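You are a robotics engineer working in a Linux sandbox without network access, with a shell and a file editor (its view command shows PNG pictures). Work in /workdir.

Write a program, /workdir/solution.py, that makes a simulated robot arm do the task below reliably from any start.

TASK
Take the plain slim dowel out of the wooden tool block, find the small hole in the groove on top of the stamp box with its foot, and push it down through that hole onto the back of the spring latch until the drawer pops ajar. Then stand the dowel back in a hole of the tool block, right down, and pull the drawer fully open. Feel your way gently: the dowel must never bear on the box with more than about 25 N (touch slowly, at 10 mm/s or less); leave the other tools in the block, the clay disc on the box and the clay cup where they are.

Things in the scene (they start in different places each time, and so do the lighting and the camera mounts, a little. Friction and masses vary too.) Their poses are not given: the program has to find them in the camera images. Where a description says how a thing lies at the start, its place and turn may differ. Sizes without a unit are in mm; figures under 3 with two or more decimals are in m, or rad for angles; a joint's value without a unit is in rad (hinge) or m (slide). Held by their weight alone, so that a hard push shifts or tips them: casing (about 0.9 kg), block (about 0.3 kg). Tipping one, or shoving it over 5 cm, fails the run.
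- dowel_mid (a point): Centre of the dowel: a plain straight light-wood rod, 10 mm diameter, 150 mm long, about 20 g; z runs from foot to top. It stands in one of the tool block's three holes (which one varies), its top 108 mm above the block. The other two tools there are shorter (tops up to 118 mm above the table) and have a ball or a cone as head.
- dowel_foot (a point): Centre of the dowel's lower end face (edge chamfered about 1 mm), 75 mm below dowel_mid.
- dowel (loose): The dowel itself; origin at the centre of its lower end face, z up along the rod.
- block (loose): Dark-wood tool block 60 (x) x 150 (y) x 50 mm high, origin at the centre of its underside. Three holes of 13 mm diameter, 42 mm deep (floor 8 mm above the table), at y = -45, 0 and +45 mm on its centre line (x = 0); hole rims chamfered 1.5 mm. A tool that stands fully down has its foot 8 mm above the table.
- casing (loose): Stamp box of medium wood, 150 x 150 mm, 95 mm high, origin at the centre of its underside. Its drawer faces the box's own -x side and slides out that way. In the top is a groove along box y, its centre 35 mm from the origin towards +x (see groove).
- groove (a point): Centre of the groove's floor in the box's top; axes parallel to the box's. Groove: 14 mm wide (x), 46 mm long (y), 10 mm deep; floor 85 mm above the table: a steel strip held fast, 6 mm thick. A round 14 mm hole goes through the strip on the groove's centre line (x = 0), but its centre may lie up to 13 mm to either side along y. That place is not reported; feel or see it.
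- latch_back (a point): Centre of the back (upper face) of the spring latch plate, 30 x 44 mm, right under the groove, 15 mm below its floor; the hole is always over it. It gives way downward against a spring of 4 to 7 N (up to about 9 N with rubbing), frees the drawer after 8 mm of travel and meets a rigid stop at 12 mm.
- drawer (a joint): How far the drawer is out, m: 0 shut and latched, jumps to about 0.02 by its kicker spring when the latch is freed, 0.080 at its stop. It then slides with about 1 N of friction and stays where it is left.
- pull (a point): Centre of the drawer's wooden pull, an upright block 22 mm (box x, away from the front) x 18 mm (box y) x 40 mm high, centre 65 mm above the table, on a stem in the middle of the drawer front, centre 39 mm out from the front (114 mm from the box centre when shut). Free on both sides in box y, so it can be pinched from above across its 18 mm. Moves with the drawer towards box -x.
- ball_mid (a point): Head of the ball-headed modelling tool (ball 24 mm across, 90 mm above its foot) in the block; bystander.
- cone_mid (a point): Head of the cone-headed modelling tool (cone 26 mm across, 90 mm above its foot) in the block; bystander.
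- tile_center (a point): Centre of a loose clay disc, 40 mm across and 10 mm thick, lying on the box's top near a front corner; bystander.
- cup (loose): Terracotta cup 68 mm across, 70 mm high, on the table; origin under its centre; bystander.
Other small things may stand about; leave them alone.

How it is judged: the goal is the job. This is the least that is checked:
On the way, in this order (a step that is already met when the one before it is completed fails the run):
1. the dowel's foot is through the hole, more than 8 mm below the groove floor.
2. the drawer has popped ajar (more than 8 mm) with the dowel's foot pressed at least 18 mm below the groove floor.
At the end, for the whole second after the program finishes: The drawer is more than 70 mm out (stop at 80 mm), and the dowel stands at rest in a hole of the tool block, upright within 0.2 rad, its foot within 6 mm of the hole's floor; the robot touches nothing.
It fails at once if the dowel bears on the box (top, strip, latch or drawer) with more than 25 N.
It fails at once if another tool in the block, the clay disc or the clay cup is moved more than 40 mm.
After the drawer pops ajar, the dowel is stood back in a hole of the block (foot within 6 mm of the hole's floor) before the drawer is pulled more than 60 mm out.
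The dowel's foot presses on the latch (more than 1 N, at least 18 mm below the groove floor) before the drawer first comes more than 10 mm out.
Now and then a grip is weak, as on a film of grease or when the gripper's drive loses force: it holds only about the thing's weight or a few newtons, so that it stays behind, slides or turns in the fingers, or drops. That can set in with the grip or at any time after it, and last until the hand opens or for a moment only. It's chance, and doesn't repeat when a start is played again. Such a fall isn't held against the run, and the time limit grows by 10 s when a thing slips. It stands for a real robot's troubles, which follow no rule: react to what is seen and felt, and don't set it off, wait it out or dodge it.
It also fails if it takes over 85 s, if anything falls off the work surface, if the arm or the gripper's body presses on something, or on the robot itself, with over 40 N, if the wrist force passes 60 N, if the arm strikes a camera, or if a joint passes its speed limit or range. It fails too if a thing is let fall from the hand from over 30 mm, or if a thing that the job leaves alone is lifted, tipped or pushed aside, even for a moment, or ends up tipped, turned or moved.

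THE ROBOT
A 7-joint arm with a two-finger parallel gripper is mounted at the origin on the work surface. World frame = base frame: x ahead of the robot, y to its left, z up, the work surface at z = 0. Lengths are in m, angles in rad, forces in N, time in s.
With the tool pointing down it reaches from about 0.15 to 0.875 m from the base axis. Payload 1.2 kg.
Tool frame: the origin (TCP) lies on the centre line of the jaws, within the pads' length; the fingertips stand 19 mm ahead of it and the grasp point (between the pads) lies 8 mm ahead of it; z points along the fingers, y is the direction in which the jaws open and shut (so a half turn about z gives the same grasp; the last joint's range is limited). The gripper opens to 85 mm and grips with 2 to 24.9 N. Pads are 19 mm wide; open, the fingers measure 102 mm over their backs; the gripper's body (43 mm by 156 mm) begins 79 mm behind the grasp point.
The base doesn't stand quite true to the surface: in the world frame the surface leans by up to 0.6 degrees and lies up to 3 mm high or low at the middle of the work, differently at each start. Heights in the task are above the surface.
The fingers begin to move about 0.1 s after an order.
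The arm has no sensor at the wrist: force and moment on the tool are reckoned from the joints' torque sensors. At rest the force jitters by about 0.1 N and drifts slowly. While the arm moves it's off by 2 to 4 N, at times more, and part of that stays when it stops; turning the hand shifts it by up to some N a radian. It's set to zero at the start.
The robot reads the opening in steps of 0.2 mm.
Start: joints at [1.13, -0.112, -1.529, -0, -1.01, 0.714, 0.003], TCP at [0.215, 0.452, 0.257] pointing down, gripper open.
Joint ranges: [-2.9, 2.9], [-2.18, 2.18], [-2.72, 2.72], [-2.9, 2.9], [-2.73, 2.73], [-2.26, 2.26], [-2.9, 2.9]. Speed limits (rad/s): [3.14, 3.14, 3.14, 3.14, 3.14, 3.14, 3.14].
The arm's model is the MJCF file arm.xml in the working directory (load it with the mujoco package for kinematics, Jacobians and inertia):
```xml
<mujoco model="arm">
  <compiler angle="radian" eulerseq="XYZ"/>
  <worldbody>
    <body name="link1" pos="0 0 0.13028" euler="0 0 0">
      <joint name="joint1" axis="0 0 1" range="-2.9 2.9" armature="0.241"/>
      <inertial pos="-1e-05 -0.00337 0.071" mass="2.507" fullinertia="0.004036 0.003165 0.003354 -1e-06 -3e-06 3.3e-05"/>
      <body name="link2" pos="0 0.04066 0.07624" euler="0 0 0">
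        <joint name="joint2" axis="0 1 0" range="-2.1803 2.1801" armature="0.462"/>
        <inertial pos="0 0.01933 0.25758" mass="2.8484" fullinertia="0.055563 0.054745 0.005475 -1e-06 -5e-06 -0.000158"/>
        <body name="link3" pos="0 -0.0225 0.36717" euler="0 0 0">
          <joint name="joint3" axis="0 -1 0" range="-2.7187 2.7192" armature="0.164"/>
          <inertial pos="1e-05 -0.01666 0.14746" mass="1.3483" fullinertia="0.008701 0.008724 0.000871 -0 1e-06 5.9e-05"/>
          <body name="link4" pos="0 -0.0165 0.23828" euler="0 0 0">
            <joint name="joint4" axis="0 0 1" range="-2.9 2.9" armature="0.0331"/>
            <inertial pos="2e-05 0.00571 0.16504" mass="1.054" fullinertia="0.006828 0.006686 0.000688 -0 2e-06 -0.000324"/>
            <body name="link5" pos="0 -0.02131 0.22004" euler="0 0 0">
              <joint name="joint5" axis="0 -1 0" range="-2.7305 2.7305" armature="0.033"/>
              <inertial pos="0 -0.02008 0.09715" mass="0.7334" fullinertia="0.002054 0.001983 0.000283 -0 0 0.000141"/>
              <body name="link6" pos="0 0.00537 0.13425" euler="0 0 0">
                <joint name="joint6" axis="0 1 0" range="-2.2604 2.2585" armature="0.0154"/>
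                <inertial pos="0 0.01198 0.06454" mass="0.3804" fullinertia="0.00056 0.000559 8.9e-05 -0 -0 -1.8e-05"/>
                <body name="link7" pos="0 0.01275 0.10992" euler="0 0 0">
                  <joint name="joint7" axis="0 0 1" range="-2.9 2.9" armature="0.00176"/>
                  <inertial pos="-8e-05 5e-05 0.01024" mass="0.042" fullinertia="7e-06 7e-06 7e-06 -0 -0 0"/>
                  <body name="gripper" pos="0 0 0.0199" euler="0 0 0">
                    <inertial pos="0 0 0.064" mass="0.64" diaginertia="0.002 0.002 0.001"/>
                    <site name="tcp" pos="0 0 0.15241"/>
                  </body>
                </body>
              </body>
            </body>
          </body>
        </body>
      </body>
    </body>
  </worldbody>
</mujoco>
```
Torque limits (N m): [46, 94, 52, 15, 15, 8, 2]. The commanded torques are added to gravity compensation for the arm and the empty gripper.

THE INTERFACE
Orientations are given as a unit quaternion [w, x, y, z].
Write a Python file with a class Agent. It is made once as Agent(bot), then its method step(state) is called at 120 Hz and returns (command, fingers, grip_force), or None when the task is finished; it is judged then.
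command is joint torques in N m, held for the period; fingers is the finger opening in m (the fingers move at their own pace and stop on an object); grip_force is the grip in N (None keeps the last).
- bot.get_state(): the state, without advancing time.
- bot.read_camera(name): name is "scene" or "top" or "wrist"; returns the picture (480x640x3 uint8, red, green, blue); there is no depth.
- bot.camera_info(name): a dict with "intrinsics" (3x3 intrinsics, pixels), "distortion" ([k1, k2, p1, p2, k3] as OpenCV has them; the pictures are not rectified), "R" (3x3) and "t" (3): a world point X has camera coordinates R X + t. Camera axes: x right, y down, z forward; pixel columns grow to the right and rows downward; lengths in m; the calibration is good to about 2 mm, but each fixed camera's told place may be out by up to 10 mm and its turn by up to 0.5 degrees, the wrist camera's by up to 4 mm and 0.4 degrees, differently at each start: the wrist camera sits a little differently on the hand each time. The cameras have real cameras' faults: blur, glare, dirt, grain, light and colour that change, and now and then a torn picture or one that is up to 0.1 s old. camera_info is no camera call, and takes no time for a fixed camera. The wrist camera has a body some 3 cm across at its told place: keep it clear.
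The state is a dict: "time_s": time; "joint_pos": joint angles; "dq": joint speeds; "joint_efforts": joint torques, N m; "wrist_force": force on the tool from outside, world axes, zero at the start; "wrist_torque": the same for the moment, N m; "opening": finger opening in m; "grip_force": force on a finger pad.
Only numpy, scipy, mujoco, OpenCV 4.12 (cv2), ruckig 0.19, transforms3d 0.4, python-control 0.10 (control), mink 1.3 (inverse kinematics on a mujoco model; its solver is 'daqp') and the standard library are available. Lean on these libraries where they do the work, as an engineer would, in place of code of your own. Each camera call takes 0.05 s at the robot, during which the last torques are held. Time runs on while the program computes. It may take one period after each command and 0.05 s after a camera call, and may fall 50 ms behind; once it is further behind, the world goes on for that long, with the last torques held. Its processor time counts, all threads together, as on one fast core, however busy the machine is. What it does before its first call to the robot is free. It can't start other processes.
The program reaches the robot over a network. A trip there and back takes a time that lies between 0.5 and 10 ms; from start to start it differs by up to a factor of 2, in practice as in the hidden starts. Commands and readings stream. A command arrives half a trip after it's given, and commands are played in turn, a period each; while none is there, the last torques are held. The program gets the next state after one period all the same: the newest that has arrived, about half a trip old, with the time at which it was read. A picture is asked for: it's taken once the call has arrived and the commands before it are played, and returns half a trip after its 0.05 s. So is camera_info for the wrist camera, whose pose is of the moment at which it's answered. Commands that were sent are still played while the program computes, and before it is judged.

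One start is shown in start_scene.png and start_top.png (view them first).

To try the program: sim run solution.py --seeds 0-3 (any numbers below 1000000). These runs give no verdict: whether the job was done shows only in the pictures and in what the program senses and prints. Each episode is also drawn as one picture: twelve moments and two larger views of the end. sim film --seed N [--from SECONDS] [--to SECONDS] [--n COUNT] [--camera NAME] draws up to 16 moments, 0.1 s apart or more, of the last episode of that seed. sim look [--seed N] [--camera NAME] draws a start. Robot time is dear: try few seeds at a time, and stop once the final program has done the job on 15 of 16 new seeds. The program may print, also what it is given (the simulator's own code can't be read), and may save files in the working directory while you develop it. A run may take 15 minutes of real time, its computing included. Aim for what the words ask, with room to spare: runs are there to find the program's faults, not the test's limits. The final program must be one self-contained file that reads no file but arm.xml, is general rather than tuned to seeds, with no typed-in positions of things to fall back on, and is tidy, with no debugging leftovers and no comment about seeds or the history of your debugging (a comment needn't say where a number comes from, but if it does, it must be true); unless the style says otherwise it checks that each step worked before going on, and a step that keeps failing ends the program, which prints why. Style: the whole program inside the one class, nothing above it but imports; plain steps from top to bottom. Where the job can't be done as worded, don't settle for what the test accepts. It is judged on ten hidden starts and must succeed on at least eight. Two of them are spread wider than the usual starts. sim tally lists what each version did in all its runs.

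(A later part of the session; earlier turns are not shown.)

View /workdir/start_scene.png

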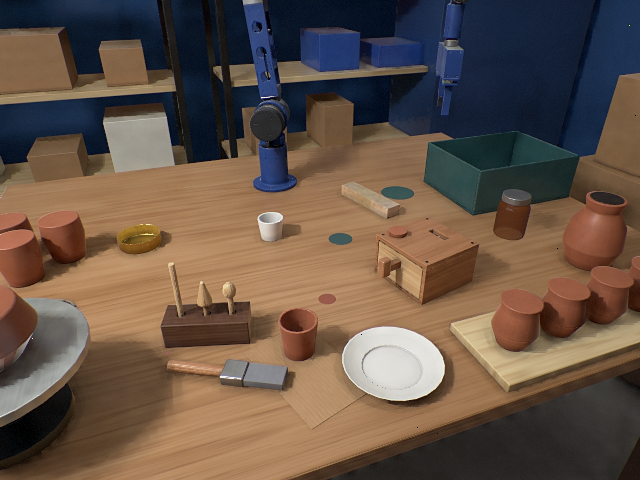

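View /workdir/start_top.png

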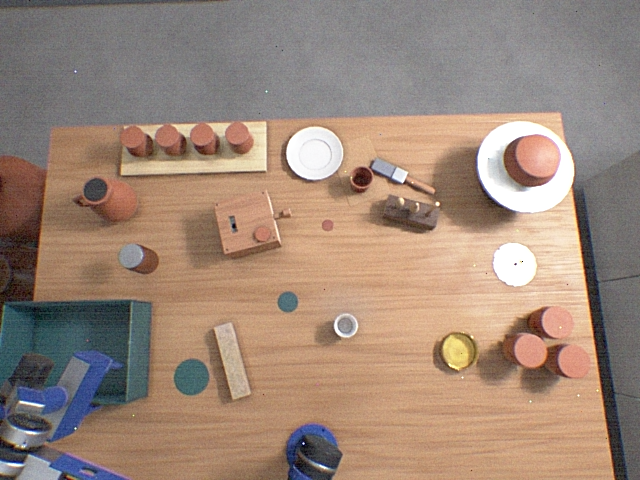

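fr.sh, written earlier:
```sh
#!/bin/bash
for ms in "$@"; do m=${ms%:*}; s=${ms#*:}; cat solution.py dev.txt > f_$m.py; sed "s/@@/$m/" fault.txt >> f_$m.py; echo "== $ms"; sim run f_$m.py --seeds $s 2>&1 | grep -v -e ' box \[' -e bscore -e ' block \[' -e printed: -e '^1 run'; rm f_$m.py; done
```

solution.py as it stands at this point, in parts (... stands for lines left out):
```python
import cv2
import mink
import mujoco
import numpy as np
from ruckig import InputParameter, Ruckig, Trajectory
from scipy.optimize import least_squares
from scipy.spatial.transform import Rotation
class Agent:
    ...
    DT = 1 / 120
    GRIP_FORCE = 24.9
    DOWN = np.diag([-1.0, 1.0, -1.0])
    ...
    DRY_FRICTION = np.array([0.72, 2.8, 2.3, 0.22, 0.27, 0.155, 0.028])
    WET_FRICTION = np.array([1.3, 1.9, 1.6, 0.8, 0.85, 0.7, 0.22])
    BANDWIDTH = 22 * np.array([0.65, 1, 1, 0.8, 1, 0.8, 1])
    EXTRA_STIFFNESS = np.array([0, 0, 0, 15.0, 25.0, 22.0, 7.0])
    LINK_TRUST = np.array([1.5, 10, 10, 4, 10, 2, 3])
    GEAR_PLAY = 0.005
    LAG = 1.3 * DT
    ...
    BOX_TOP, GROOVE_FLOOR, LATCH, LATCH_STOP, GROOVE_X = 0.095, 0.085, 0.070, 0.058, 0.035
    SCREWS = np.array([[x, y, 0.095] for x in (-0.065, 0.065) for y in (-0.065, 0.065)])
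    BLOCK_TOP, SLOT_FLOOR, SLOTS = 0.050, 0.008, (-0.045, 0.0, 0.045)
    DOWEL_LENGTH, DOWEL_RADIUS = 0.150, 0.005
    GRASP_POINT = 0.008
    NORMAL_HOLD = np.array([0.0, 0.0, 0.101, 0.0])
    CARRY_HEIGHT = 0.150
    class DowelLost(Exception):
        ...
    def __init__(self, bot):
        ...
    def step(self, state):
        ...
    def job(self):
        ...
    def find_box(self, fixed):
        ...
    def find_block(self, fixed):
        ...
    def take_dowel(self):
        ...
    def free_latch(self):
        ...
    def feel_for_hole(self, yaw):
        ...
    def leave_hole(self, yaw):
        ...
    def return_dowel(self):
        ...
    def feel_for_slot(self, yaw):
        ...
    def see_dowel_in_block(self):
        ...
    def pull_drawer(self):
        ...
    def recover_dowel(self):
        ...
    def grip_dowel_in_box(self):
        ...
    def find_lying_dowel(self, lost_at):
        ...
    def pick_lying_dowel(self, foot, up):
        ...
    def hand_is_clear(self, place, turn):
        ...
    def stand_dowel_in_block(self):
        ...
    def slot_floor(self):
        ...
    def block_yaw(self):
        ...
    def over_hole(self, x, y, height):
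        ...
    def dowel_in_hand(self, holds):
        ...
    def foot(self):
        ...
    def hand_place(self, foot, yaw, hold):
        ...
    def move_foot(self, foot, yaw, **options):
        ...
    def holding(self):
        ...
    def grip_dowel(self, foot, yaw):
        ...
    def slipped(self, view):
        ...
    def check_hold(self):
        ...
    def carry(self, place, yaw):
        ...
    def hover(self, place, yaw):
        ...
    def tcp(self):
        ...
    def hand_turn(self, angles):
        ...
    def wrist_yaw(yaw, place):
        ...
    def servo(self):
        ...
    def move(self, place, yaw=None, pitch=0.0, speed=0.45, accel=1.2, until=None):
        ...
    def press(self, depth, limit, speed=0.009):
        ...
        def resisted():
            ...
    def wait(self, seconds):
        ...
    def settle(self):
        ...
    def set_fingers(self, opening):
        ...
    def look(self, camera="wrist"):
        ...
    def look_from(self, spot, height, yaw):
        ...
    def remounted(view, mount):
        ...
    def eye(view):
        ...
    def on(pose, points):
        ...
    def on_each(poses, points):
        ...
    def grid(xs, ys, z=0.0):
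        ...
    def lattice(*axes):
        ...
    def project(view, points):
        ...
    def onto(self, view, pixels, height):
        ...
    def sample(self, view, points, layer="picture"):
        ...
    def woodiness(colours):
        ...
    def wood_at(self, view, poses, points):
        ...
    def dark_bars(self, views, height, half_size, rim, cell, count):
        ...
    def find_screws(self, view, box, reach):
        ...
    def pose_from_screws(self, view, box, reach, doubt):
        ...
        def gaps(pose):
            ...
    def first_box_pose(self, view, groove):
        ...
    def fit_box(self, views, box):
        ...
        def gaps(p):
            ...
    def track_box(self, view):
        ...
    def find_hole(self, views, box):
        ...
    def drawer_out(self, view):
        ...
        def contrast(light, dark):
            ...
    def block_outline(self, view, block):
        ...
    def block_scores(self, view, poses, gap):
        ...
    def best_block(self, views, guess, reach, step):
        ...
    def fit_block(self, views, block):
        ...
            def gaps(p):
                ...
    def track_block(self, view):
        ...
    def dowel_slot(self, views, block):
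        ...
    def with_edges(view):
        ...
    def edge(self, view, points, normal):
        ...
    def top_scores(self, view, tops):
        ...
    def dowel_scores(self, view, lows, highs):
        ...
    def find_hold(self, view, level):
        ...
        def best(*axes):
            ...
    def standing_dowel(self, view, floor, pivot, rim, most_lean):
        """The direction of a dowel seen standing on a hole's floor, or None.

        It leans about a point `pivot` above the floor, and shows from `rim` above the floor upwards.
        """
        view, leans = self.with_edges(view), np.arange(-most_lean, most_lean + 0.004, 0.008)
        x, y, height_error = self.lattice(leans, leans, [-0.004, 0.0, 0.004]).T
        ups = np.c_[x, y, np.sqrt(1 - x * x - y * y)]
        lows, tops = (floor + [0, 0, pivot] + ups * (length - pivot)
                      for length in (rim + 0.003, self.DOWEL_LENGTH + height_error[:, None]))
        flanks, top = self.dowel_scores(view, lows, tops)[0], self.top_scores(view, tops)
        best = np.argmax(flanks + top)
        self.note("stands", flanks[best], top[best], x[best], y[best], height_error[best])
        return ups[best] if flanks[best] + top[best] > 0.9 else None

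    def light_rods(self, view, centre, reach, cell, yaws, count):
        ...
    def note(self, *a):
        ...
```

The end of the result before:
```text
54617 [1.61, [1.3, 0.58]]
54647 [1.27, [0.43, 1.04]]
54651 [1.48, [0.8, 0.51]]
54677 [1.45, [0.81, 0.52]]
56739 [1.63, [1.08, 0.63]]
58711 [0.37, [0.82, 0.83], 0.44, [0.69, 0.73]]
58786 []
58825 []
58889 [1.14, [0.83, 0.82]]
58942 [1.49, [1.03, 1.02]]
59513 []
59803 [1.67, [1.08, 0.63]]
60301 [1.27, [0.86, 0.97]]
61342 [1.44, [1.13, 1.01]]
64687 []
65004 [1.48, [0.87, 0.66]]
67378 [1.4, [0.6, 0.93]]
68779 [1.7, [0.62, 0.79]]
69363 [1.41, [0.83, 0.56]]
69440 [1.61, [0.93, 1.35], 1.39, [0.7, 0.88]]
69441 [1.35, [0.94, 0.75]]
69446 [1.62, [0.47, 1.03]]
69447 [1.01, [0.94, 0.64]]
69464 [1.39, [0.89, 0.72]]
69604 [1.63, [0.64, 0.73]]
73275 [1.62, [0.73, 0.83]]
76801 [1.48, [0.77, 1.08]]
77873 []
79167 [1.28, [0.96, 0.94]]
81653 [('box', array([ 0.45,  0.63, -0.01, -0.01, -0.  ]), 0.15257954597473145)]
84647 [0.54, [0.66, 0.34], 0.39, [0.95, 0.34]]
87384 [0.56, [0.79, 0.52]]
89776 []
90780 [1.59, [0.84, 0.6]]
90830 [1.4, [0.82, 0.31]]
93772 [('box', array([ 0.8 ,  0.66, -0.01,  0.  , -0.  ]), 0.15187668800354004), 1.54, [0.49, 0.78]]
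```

```bash
cd /workdir; sed -i 's/flanks\[best\] + top\[best\] > 0.9/flanks[best] + top[best] > 0.8/' solution.py; ./fr.sh D2:35; cp solution.py src.py; python - <<'E'
import re
s=open('src.py').read()
s=re.sub(r'\n *self\.note\(.*','',s); s=s[:s.index('\n    def note(')]
open('solution.py','w').write(s)
E
awk 'length>120{print FNR": "length}' solution.py; sed -n 1,470p solution.py
```

```text
== D2:35
seed 35: ran (56.46 s, 2.23 s of it while the program computed)
  peaks (forces smoothed over 0.04 s; joint_speed as a share of its limit): {'wrist_N': 12.8, 'joint_speed': 0.67}
    15.8 hold [-0.0028, -0.001, 0.0986, 0.015, 0.7928]
    17.1 hold [-0.0022, -0.0005, 0.0992, 0.01, 0.807]
    19.2 hold [-0.0012, -0.001, 0.0978, 0.04, 0.4689]
    20.4 hold [-0.0022, -0.001, 0.0981, 0.016, 0.6026]
    26.8 press [13.0, 0.057]
    28.2 hold [-0.0022, -0.001, 0.0996, 0.012, 0.5736]
    28.2 drawer [0.023, 0.7376, 0.6542, 0.9845]
    INJECT loose 28.2167
    The dowel has left the fingers.
    30.3 stands [0.4644, 0.6004, -0.016, -0.016, -0.004]
    33.9 hold [-0.0028, -0.001, 0.1019, 0.033, 0.5911]
    34.9 hold [-0.002, -0.0005, 0.0888, 0.09, 0.4624]
    The dowel's foot has moved by [  6.  -0. -13.] mm in the hand.
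    37.8 hold [-0.0022, -0.001, 0.1017, 0.02, 0.6705]
    The dowel's foot has moved by [-6. -1. 13.] mm in the hand.
    37.8 slot [0.8967, -0.0005, -0.0025, 0.0, 0.0]
    39.6 hold [-0.0034, -0.0005, 0.0996, 0.027, 0.8909]
    43.5 press [5.0, 0.0085]
    45.8 stands [0.8798, 0.4802, -0.008, -0.008, 0.0]
    48.6 drawer [0.023, 0.9565, 0.962, 0.9996]
    54.8 drawer [0.08, 0.9219, 0.8983, 0.9552]
    Done: the drawer is open and the dowel stands in the block.
    d/s_02184.pkl
seed 35 drawn, picture: /workdir/pics/film_66_35.png
800: 122
882: 127
967: 125
997: 128
import cv2
import mink
import mujoco
import numpy as np
from ruckig import InputParameter, Ruckig, Trajectory
from scipy.optimize import least_squares
from scipy.spatial.transform import Rotation


class Agent:
    """Opens the stamp box with the dowel. job() lists the steps; each `yield` is one control period.

    A pose is (x, y, z, yaw). A view is a picture with its calibration. A hold says how the dowel
    sits in the hand: its (x, y) at the grasp point, the reach from there to its foot, and its lean
    about the jaws' axis.
    """

    DT = 1 / 120
    GRIP_FORCE = 24.9
    DOWN = np.diag([-1.0, 1.0, -1.0])

    # Joint servo. The friction values were measured on the arm; the dry part is kept a little low.
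    DRY_FRICTION = np.array([0.72, 2.8, 2.3, 0.22, 0.27, 0.155, 0.028])
    WET_FRICTION = np.array([1.3, 1.9, 1.6, 0.8, 0.85, 0.7, 0.22])
    BANDWIDTH = 22 * np.array([0.65, 1, 1, 0.8, 1, 0.8, 1])
    EXTRA_STIFFNESS = np.array([0, 0, 0, 15.0, 25.0, 22.0, 7.0])
    LINK_TRUST = np.array([1.5, 10, 10, 4, 10, 2, 3])
    GEAR_PLAY = 0.005
    LAG = 1.3 * DT

    # Sizes in the things' own frames. The screws were measured in wrist pictures.
    BOX_TOP, GROOVE_FLOOR, LATCH, LATCH_STOP, GROOVE_X = 0.095, 0.085, 0.070, 0.058, 0.035
    SCREWS = np.array([[x, y, 0.095] for x in (-0.065, 0.065) for y in (-0.065, 0.065)])
    BLOCK_TOP, SLOT_FLOOR, SLOTS = 0.050, 0.008, (-0.045, 0.0, 0.045)
    DOWEL_LENGTH, DOWEL_RADIUS = 0.150, 0.005
    GRASP_POINT = 0.008
    NORMAL_HOLD = np.array([0.0, 0.0, 0.101, 0.0])
    CARRY_HEIGHT = 0.150

    class DowelLost(Exception):
        pass

    def __init__(self, bot):
        cv2.setNumThreads(1)
        self.bot = bot
        self.model = mujoco.MjModel.from_xml_path("arm.xml")
        self.data = mujoco.MjData(self.model)
        self.ik = mink.Configuration(self.model)
        self.tcp_task = mink.FrameTask("tcp", "site", 1.0, 0.5)
        self.posture_task = mink.PostureTask(self.model, np.array([0.1, 1, 1, 3, 1, 1, 0.1]) * 1e-3, gain=0.01)
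        self.ik_limits = [mink.ConfigurationLimit(self.model, min_distance_from_limits=0.08)]

        self.state = bot.get_state()
        self.motors = np.array(self.state["joint_pos"])
        self.ik.update(self.motors)
        self.posture_task.set_target(self.ik.q)
        place, turn = self.tcp()
        self.goal = np.r_[place, Rotation.from_matrix(turn @ self.DOWN).as_euler("ZYX")]
        self.speed, self.accel, self.integral = np.zeros((3, 7))
        self.resting = False
        self.fingers = 0.085

        self.camera_offset = turn.T @ (self.eye(bot.camera_info("wrist")) - place)
        self.mount = np.zeros(5)
        self.box = self.hole = self.block = self.slot = None
        self.hold = self.NORMAL_HOLD
        self.last_held_at = None
        self.dowel_in_block, self.ajar = True, False
        self.script = self.job()

    def step(self, state):
        self.state = state
        if self.holding() and self.fingers == 0.0:
            self.last_held_at = self.foot()
        try:
            next(self.script)
        except StopIteration:
            return None
        torque = self.servo()
        return np.zeros(7) if self.resting else torque, self.fingers, self.GRIP_FORCE

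    # ---------------------------------------------------------------------------------- the job

    def job(self):
        try:
            fixed = [(yield from self.look("top")), (yield from self.look("scene"))]
            yield from self.find_box(fixed)
            yield from self.find_block(fixed)
            lost = False
            for _ in range(4):
                try:
                    if lost:
                        yield from self.recover_dowel()
                    if self.dowel_in_block and not self.ajar:
                        yield from self.take_dowel()
                    if not self.ajar:
                        yield from self.free_latch()
                    if not self.dowel_in_block:
                        yield from self.return_dowel()
                    break
                except self.DowelLost:
                    print("The dowel has left the fingers.")
                    lost = True
            else:
                raise RuntimeError("the dowel keeps slipping out of the fingers")
            yield from self.pull_drawer()
            print("Done: the drawer is open and the dowel stands in the block.")
        except RuntimeError as reason:
            print("Giving up:", reason)
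        yield from self.settle()
        self.resting = True
        yield

    def find_box(self, fixed):
        """Finds the box and its hole. Turning the hand above it also shows how the camera is mounted."""
        for groove in self.dark_bars(fixed, self.BOX_TOP, (0.008, 0.024), 0.026, 0.004, 3):
            for height, turn in ((0.21, np.pi / 2), (0.24, 0.0)):
                view = yield from self.look_from(groove, height, self.wrist_yaw(groove[3] + turn, groove))
                box = self.first_box_pose(view, groove)
                if box is None:
                    continue
                views, spot = [view], self.on(box, [0.020, 0, 0])
                for swing in (1.3, -1.3):
                    views.append((yield from self.look_from(spot, 0.19, np.arctan2(spot[1], spot[0]) + swing)))
                box, mount, agreeing = self.fit_box(views, box)
                if agreeing >= 7:
                    self.box, self.mount = box, mount
                    self.hole = self.find_hole([self.remounted(view, mount) for view in views], box)
                    return
        raise RuntimeError("the stamp box was not found")

    def find_block(self, fixed):
        """Finds the tool block and the hole in which the dowel stands."""
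        guesses = []
        for bar in self.dark_bars(fixed, 0.035, (0.035, 0.075), 0.018, 0.008, 16):
            if np.hypot(*(bar - self.box)[:2]) > 0.14:
                fits = [self.best_block([view], bar, 0.036, 0.006) for view in fixed]
                guesses.append((sum(max(score, 0) for score, _ in fits), max(fits, key=lambda fit: fit[0])[1]))
        for _, guess in sorted(guesses, key=lambda guess: -guess[0])[:4]:
            guess[2] = self.box[2]
            view = yield from self.look_from(guess, 0.26, self.wrist_yaw(guess[3] + np.pi / 2, guess))
            score, block = self.best_block([view], guess, 0.052, 0.004)
            if score < 0.2:
                continue
            views, yaw = [view], self.wrist_yaw(block[3] + np.pi / 2, block)
            for offsets in ((-0.045, 0.045), (0.020, -0.020)):
                for offset in offsets:
                    spot = block[:3] + self.hand_turn([yaw, 0, 0])[:, 0] * offset
                    views.append((yield from self.look_from(spot, 0.205, yaw)))
                _, block = self.best_block(views, block, 0.050, 0.0025)
                fitted, agreement = self.fit_block(views, block)
                slot, margin = self.dowel_slot(views, fitted)
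                if agreement > 0.35 and margin > 0.15 and abs(fitted[2] - self.box[2]) < 0.012:
                    self.block, self.slot = fitted, slot
                    return
        raise RuntimeError("the tool block with the dowel was not found")

    def take_dowel(self):
        """Draws the dowel out of the block, gripping anew if it does not come along."""
        floor, yaw = self.slot_floor(), self.block_yaw()
        self.hold, self.fingers = self.NORMAL_HOLD, 0.040
        yield from self.move_foot(floor + [0, 0, 0.085], yaw)
        for _ in range(4):
            yield from self.grip_dowel(floor, yaw)
            yield from self.move_foot(floor + [0, 0, 0.049], yaw, speed=0.06)
            if self.holding() and not self.slipped((yield from self.look())):
                self.dowel_in_block = False
                return
            print("The dowel did not come out of the block as gripped.")
            if self.holding():
                yield from self.press(0.049, 6.0, 0.025)
        raise RuntimeError("the dowel could not be drawn out of the block")

    def free_latch(self):
        """Feels the dowel into the hole and presses the latch until the drawer is seen ajar."""
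        yaw = self.wrist_yaw(self.box[3] + np.pi / 2, self.box)
        yield from self.carry(self.over_hole(0, 0, 0), yaw)
        for attempt in range(4):
            yield from self.hover(self.over_hole(0, 0, self.BOX_TOP + 0.007), yaw)
            self.box = self.track_box((yield from self.check_hold()))
            if (yield from self.feel_for_hole(yaw)):
                lowest = self.box[2] + self.BOX_TOP + 0.028
                _, foot = yield from self.press(self.goal[2] - lowest, 13.0 + min(attempt, 2))
                # Seeming to pass the latch's stop means that the dowel slid up in the fingers.
                slide = self.box[2] + self.LATCH_STOP - foot[2]
                if slide > 0.006:
                    print(f"The dowel slid up {slide * 1000:.0f} mm in the fingers.")
                    self.hold = self.hold - [0, 0, slide, 0]
            view = yield from self.leave_hole(yaw)
            self.ajar = self.drawer_out(view) is not None
            if self.ajar:
                return
            print("The drawer is still shut.")
        raise RuntimeError("the latch did not free the drawer")

    def feel_for_hole(self, yaw):
        """Touches down about the hole's seen place until the foot passes the strip. Returns whether it did."""
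        across = [0.0025, -0.0025, 0.005, -0.005, 0.0075, -0.0075]
        along = [y for k in range(1, 9) for y in (0.003 * k, -0.003 * k) if abs(self.hole + y) < 0.0155]
        x, y, start = 0.0, 0.0, min(self.BOX_TOP + 0.005, self.foot()[2] - self.box[2])
        for _ in range(8):
            yield from self.move_foot(self.over_hole(x, y, start), yaw, speed=0.03)
            _, foot = yield from self.press(start - self.LATCH - 0.005, 6.0)
            level = foot[2] - self.box[2]
            if level < self.GROOVE_FLOOR - 0.006:
                return True
            print(f"The dowel met the box {level * 1000:.0f} mm above the table; trying beside that.")
            start = level + 0.004
            yield from self.move_foot(self.over_hole(x, y, start), yaw, speed=0.03)
            if level > self.GROOVE_FLOOR + 0.005 and across:
                x = across.pop(0)
            else:
                y = along.pop(0)
        return False

    def leave_hole(self, yaw):
        """Lifts the dowel clear of the box, gripping anew if it stays behind. Returns the last view."""
        for _ in range(3):
            place = self.foot()
            yield from self.move_foot([*place[:2], self.box[2] + self.BOX_TOP + 0.007], yaw, speed=0.05)
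            reach = self.hold[2]
            view = yield from self.check_hold()
            if self.hold[2] < reach + 0.012:
                return view
            print("The dowel stayed behind in the box.")
            yield from self.press(self.foot()[2] - self.box[2] - self.LATCH + 0.002, 3.0)
            yield from self.grip_dowel(np.r_[place[:2], self.box[2] + self.LATCH], yaw)
        raise RuntimeError("the dowel could not be drawn out of the box")

    def return_dowel(self):
        """Stands the dowel back in its hole, lets go, and checks that it stands right down."""
        yaw = self.block_yaw()
        self.block = self.track_block((yield from self.carry(self.slot_floor(), yaw)))
        yield from self.hover(self.slot_floor() + [0, 0, 0.049], yaw)
        yield from self.check_hold()
        yield from self.feel_for_slot(yaw)
        yield from self.set_fingers(0.040)
        yield from self.move([*self.goal[:2], self.block[2] + 0.205], speed=0.25)
        if not (yield from self.see_dowel_in_block()):
            raise self.DowelLost

    def feel_for_slot(self, yaw):
        """Touches down about the block's empty hole until the dowel goes in to its floor."""
        start = min(self.BLOCK_TOP + 0.006, self.foot()[2] - self.block[2])
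        for x, y in [(0, 0), (1, 0), (-1, 0), (2, 0), (-2, 0), (0, 1), (0, -1), (3, 0), (-3, 0)]:
            spot = self.on([*self.on(self.block, [0, self.slot, 0]), yaw], [0.0045 * x, 0.0045 * y, 0])
            yield from self.move_foot(spot + [0, 0, start], yaw, speed=0.05)
            blocked, foot = yield from self.press(0.020, 5.0, 0.012)
            if not blocked:
                _, foot = yield from self.press(self.goal[2] - self.block[2] - self.BLOCK_TOP - 0.030, 5.0, 0.022)
            if foot[2] - self.block[2] < self.SLOT_FLOOR + 0.012:
                return
            aslant = self.hold[3] > 0.9
            if aslant and foot[2] - self.block[2] < self.BLOCK_TOP - 0.020:
                raise RuntimeError("the dowel, held aslant, gives way in the fingers")
            print("The dowel did not go down into the block; trying beside that.")
            start = self.BLOCK_TOP + 0.005
            yield from self.move_foot(spot + [0, 0, start], yaw, speed=0.05)
            if not aslant:
                yield from self.check_hold()
        raise RuntimeError("the dowel would not go into the block")

    def see_dowel_in_block(self):
        """Whether the dowel is seen standing right down in its hole, from one of two places."""
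        for aside in (0.0, 0.040):
            yield from self.move(self.on(self.block, [aside, self.slot, 0.205]), self.block_yaw())
            view = yield from self.look()
            up = self.standing_dowel(view, self.slot_floor(), 0.021, self.BLOCK_TOP - self.SLOT_FLOOR, 0.088)
            self.dowel_in_block = up is not None
            if self.dowel_in_block:
                break
        return self.dowel_in_block

    def pull_drawer(self):
        """Pinches the pull and draws the drawer to its stop, until it is seen to be there."""
        yaw = self.wrist_yaw(self.box[3], self.box)
        for attempt in range(5):
            view = yield from self.look_from(self.on(self.box, [-0.100 - 0.005 * attempt, 0, 0]), 0.205, yaw)
            self.box = self.track_box(view)
            travel = self.drawer_out(view)
            if travel is None:
                continue
            if travel > 0.076:
                return
            pull = self.on(self.box, [-0.114 - travel, 0, 0.083])
            self.fingers = 0.042
            yield from self.move(pull + [0, 0, 0.040])
            yield from self.wait(0.15)
            if (yield from self.press(0.040, 12.0, 0.06))[0]:
                print("The fingers met something above the pull.")
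            else:
                yield from self.set_fingers(0.0)
                if 0.014 < self.state["opening"] < 0.022:
                    yield from self.move(self.on(self.box, [-0.114 - 0.0805, 0, 0.083]), speed=0.04, accel=0.2)
                    yield from self.wait(0.15)
                yield from self.set_fingers(0.042)
            yield from self.move([*self.goal[:2], self.box[2] + 0.150], speed=0.25)
        raise RuntimeError("the drawer is not seen fully open")

    # ------------------------------------------------------------------------- a dowel that is lost

    def recover_dowel(self):
        """Finds a lost dowel. Afterwards it stands in the block, or is in the hand above the box."""
        lost_at = self.last_held_at
        yield from self.set_fingers(0.040)
        yield from self.move([*self.goal[:2], max(self.goal[2], 0.255)], speed=0.3)
        if np.hypot(*(lost_at - self.slot_floor())[:2]) < 0.015 and (yield from self.see_dowel_in_block()):
            return
        if np.hypot(*(lost_at - self.over_hole(0, 0, 0))[:2]) < 0.015 and (yield from self.grip_dowel_in_box()):
            return
        for _ in range(2):
            foot, up = yield from self.find_lying_dowel(lost_at)
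            if (yield from self.pick_lying_dowel(foot, up)) and (yield from self.stand_dowel_in_block()):
                return
        raise RuntimeError("the dropped dowel could not be stood back in the block")

    def grip_dowel_in_box(self):
        """Grips the dowel that leans in the box's hole, and lifts it out. Returns False if none is seen there."""
        latch, yaw = self.over_hole(0, 0, self.LATCH), self.wrist_yaw(self.box[3] + np.pi / 2, self.box)
        for _ in range(3):
            self.fingers, self.hold = 0.070, self.NORMAL_HOLD
            yield from self.move(latch + [0, 0, 0.190], yaw, speed=0.2)
            up = self.standing_dowel((yield from self.look()), latch, 0.012, self.BOX_TOP - self.LATCH, 0.32)
            if up is None:
                return False
            lean = np.arcsin(up @ [np.cos(yaw), np.sin(yaw), 0])
            axis = self.hand_turn([yaw, lean, 0])[:, 2]
            place = latch + [0, 0, 0.012] - axis * (self.NORMAL_HOLD[2] + self.GRASP_POINT - 0.012)
            yield from self.move(place - 0.075 * axis, yaw, lean, speed=0.2)
            yield from self.move(place, yaw, lean, speed=0.1)
            yield from self.set_fingers(0.0)
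            if self.state["opening"] > 0.0085:
                yield from self.move_foot(latch + [0, 0, 0.004], yaw, speed=0.05)
                yield from self.leave_hole(yaw)
                return True
            yield from self.set_fingers(0.070)
        raise RuntimeError("the dowel left in the box could not be gripped")

    def find_lying_dowel(self, lost_at):
        """The foot of the dowel that lies on the table, and the direction to its top."""
        level = (self.box[2] + self.block[2]) / 2 + self.DOWEL_RADIUS
        radial = np.arctan2(lost_at[1], lost_at[0])
        for yaw in (radial, radial + 1.5, radial - 1.5):
            yield from self.move([*lost_at[:2], 0.27], yaw)
            view = yield from self.look()
            for score, rod in self.light_rods(view, [*lost_at[:2], level], 0.32, 0.002, np.arange(36) * np.pi / 36, 2):
                if score < 0.25 or not 0.25 < np.hypot(*rod[:2]) < 0.80:
                    continue
                near = yield from self.look_from(rod, 0.205, self.wrist_yaw(rod[3] + np.pi / 2, rod))
                score, rod = self.light_rods(near, rod[:3], 0.12, 0.001, rod[3] + np.arange(-10, 11) * 0.02, 1)[0]
                if score > 0.45:
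                    # It fell foot first, so the foot is taken to be the end nearer to where it fell.
                    up = np.array([np.cos(rod[3]), np.sin(rod[3]), 0])
                    up *= np.copysign(1, up @ (rod[:3] - lost_at))
                    return rod[:3] - up * self.DOWEL_LENGTH / 2, up
        raise RuntimeError("the dropped dowel is not seen on the table")

    def pick_lying_dowel(self, foot, up):
        """Pinches the lying dowel with the hand leaning towards its top. Returns whether it came along."""
        radial = np.arctan2(foot[1], foot[0])
        yaw = radial + np.clip((np.arctan2(up[1], up[0]) - radial + np.pi) % (2 * np.pi) - np.pi, -2.6, 2.6)
        pitch = np.pi / 6
        turn = self.hand_turn([yaw, pitch, 0])
        # The TCP's height when a corner of the fingertips touches the table, and its place from the dowel.
        touch = 0.019 * np.cos(pitch) + 0.007 * np.sin(pitch)
        offset = np.array([0, 0, touch - self.DOWEL_RADIUS]) + up * 0.005
        for reach in (0.110, 0.125, 0.100, 0.094):
            place = foot + up * reach + offset
            if self.hand_is_clear(place, turn):
                break
        else:
            raise RuntimeError("the dropped dowel lies too close to the box or the block to be gripped")
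        self.fingers = 0.034
        yield from self.move([*place[:2], 0.19], yaw, pitch)
        yield from self.move([*place[:2], 0.16], yaw, pitch)
        if (yield from self.press(0.16 - place[2] - 0.010, 10.0, 0.12))[0]:
            raise RuntimeError("something is in the way to the dropped dowel")
        yield from self.press(0.022, 3.5, 0.015)
        yield from self.set_fingers(0.0)
        in_hand, lean = turn.T @ (-up * reach - offset), np.pi / 2 - pitch
        reach = (in_hand[2] - self.GRASP_POINT) / np.cos(lean)
        self.hold = np.array([in_hand[0] - reach * np.sin(lean), 0.0, reach, lean])
        yield from self.move([*self.goal[:2], 0.22], yaw, pitch, speed=0.3)
        return self.holding()

    def hand_is_clear(self, place, turn):
        """Whether the fingers, the gripper's body and the camera keep off the box and the block."""
        points = place + np.r_[self.lattice([-0.012, 0.012], [-0.030, 0.0, 0.030], [0.019, -0.030]),
                               self.lattice([-0.022, 0.022], np.linspace(-0.078, 0.078, 7), [-0.065, -0.110]),
                               self.camera_offset + self.lattice(*[[-0.015, 0.015]] * 3)] @ turn.T
        for pose, low, high in ((self.box, (-0.105, -0.080), (0.080, 0.080, 0.110)),
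                                (self.box, (-0.155, -0.015), (0.0, 0.015, 0.090)),
                                (self.block, (-0.035, -0.080), (0.035, 0.080, 0.055)),
                                (self.block, (-0.020, -0.065), (0.020, 0.065, 0.125))):
            local = self.on([0, 0, 0, -pose[3]], points - pose[:3])
            if np.any(np.all(local[:, :2] > low, 1) & np.all(local < high, 1)):
                return False
        return True

    def stand_dowel_in_block(self):
        """Stands the dowel, held aslant, in the block. The hand reaches in sideways, from the box's side."""
        towards_box = np.sign(self.block[0] * self.box[1] - self.block[1] * self.box[0])
        yaw = np.arctan2(self.block[1], self.block[0]) - 1.1 * towards_box
        above = self.slot_floor() + [0, 0, 0.135]
        yield from self.move(self.hand_place(above, yaw, self.hold) + [0, 0, 0.020], yaw, -0.4)
        yield from self.move_foot(above, yaw)
        if not self.holding():
            return False
        yield from self.hover(self.slot_floor() + [0, 0, 0.051], yaw)
        yield from self.settle()
        yield from self.feel_for_slot(yaw)
        yield from self.set_fingers(0.028)
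        yield from self.move(self.goal[:3] - 0.045 * self.tcp()[1][:, 2], yaw, self.goal[4], speed=0.15)
        yield from self.move([*self.goal[:2], 0.21], yaw, -0.5, speed=0.3)
        return (yield from self.see_dowel_in_block())

    # ------------------------------------------------------------------------ handling the dowel

    def slot_floor(self):
        return self.on(self.block, [0, self.slot, self.SLOT_FLOOR])

    def block_yaw(self):
        """The hand's yaw that keeps the jaws across the row of tools."""
        return self.wrist_yaw(self.block[3] + np.pi / 2, self.block)

    def over_hole(self, x, y, height):
        return self.on(self.box, [self.GROOVE_X + x, self.hole + y, height])

    def dowel_in_hand(self, holds):
        """The dowel's foot, and the direction from foot to top, in the tool frame."""
        x, y, reach, lean = np.asarray(holds).T
        up = -np.stack([np.sin(lean), 0 * lean, np.cos(lean)], -1)
        return np.stack([x, y, 0 * x + self.GRASP_POINT], -1) - up * np.asarray(reach)[..., None], up

    def foot(self):
        place, turn = self.tcp()
        return place + turn @ self.dowel_in_hand(self.hold)[0]

    def hand_place(self, foot, yaw, hold):
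        """Where the TCP must be for the dowel to stand upright with its foot at a place."""
        return foot - self.hand_turn([yaw, -hold[3], 0]) @ self.dowel_in_hand(hold)[0]

    def move_foot(self, foot, yaw, **options):
        return (yield from self.move(self.hand_place(foot, yaw, self.hold), yaw, -self.hold[3], **options))

    def holding(self):
        return 0.004 < self.state["opening"] < 0.013

    def grip_dowel(self, foot, yaw):
        """Opens the hand and grips the dowel that stands with its foot at a place."""
        yield from self.set_fingers(max(self.fingers, 0.030))
        self.hold = self.NORMAL_HOLD
        yield from self.move_foot(foot, yaw, speed=0.15)
        yield from self.settle()
        yield from self.set_fingers(0.0)

    def slipped(self, view):
        """Whether the dowel is seen to have moved in the fingers; if so, the new hold is taken over."""
        over_box = np.hypot(*(view["tcp"] - self.box[:3])[:2]) < 0.1
        seen = self.find_hold(view, self.box[2] + self.GROOVE_FLOOR if over_box else self.block[2] + self.BLOCK_TOP)
        shift = self.dowel_in_hand(seen)[0] - self.dowel_in_hand(self.hold)[0]
        if abs(shift[0]) < 0.007 and abs(shift[2]) < 0.008:
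            return False
        print(f"The dowel's foot has moved by {np.round(shift * 1000)} mm in the hand.")
        self.hold = seen * [1, 0, 1, 1]
        return True

    def check_hold(self):
        """Looks how the dowel sits in the fingers, and returns the view."""
        view = yield from self.look()
```

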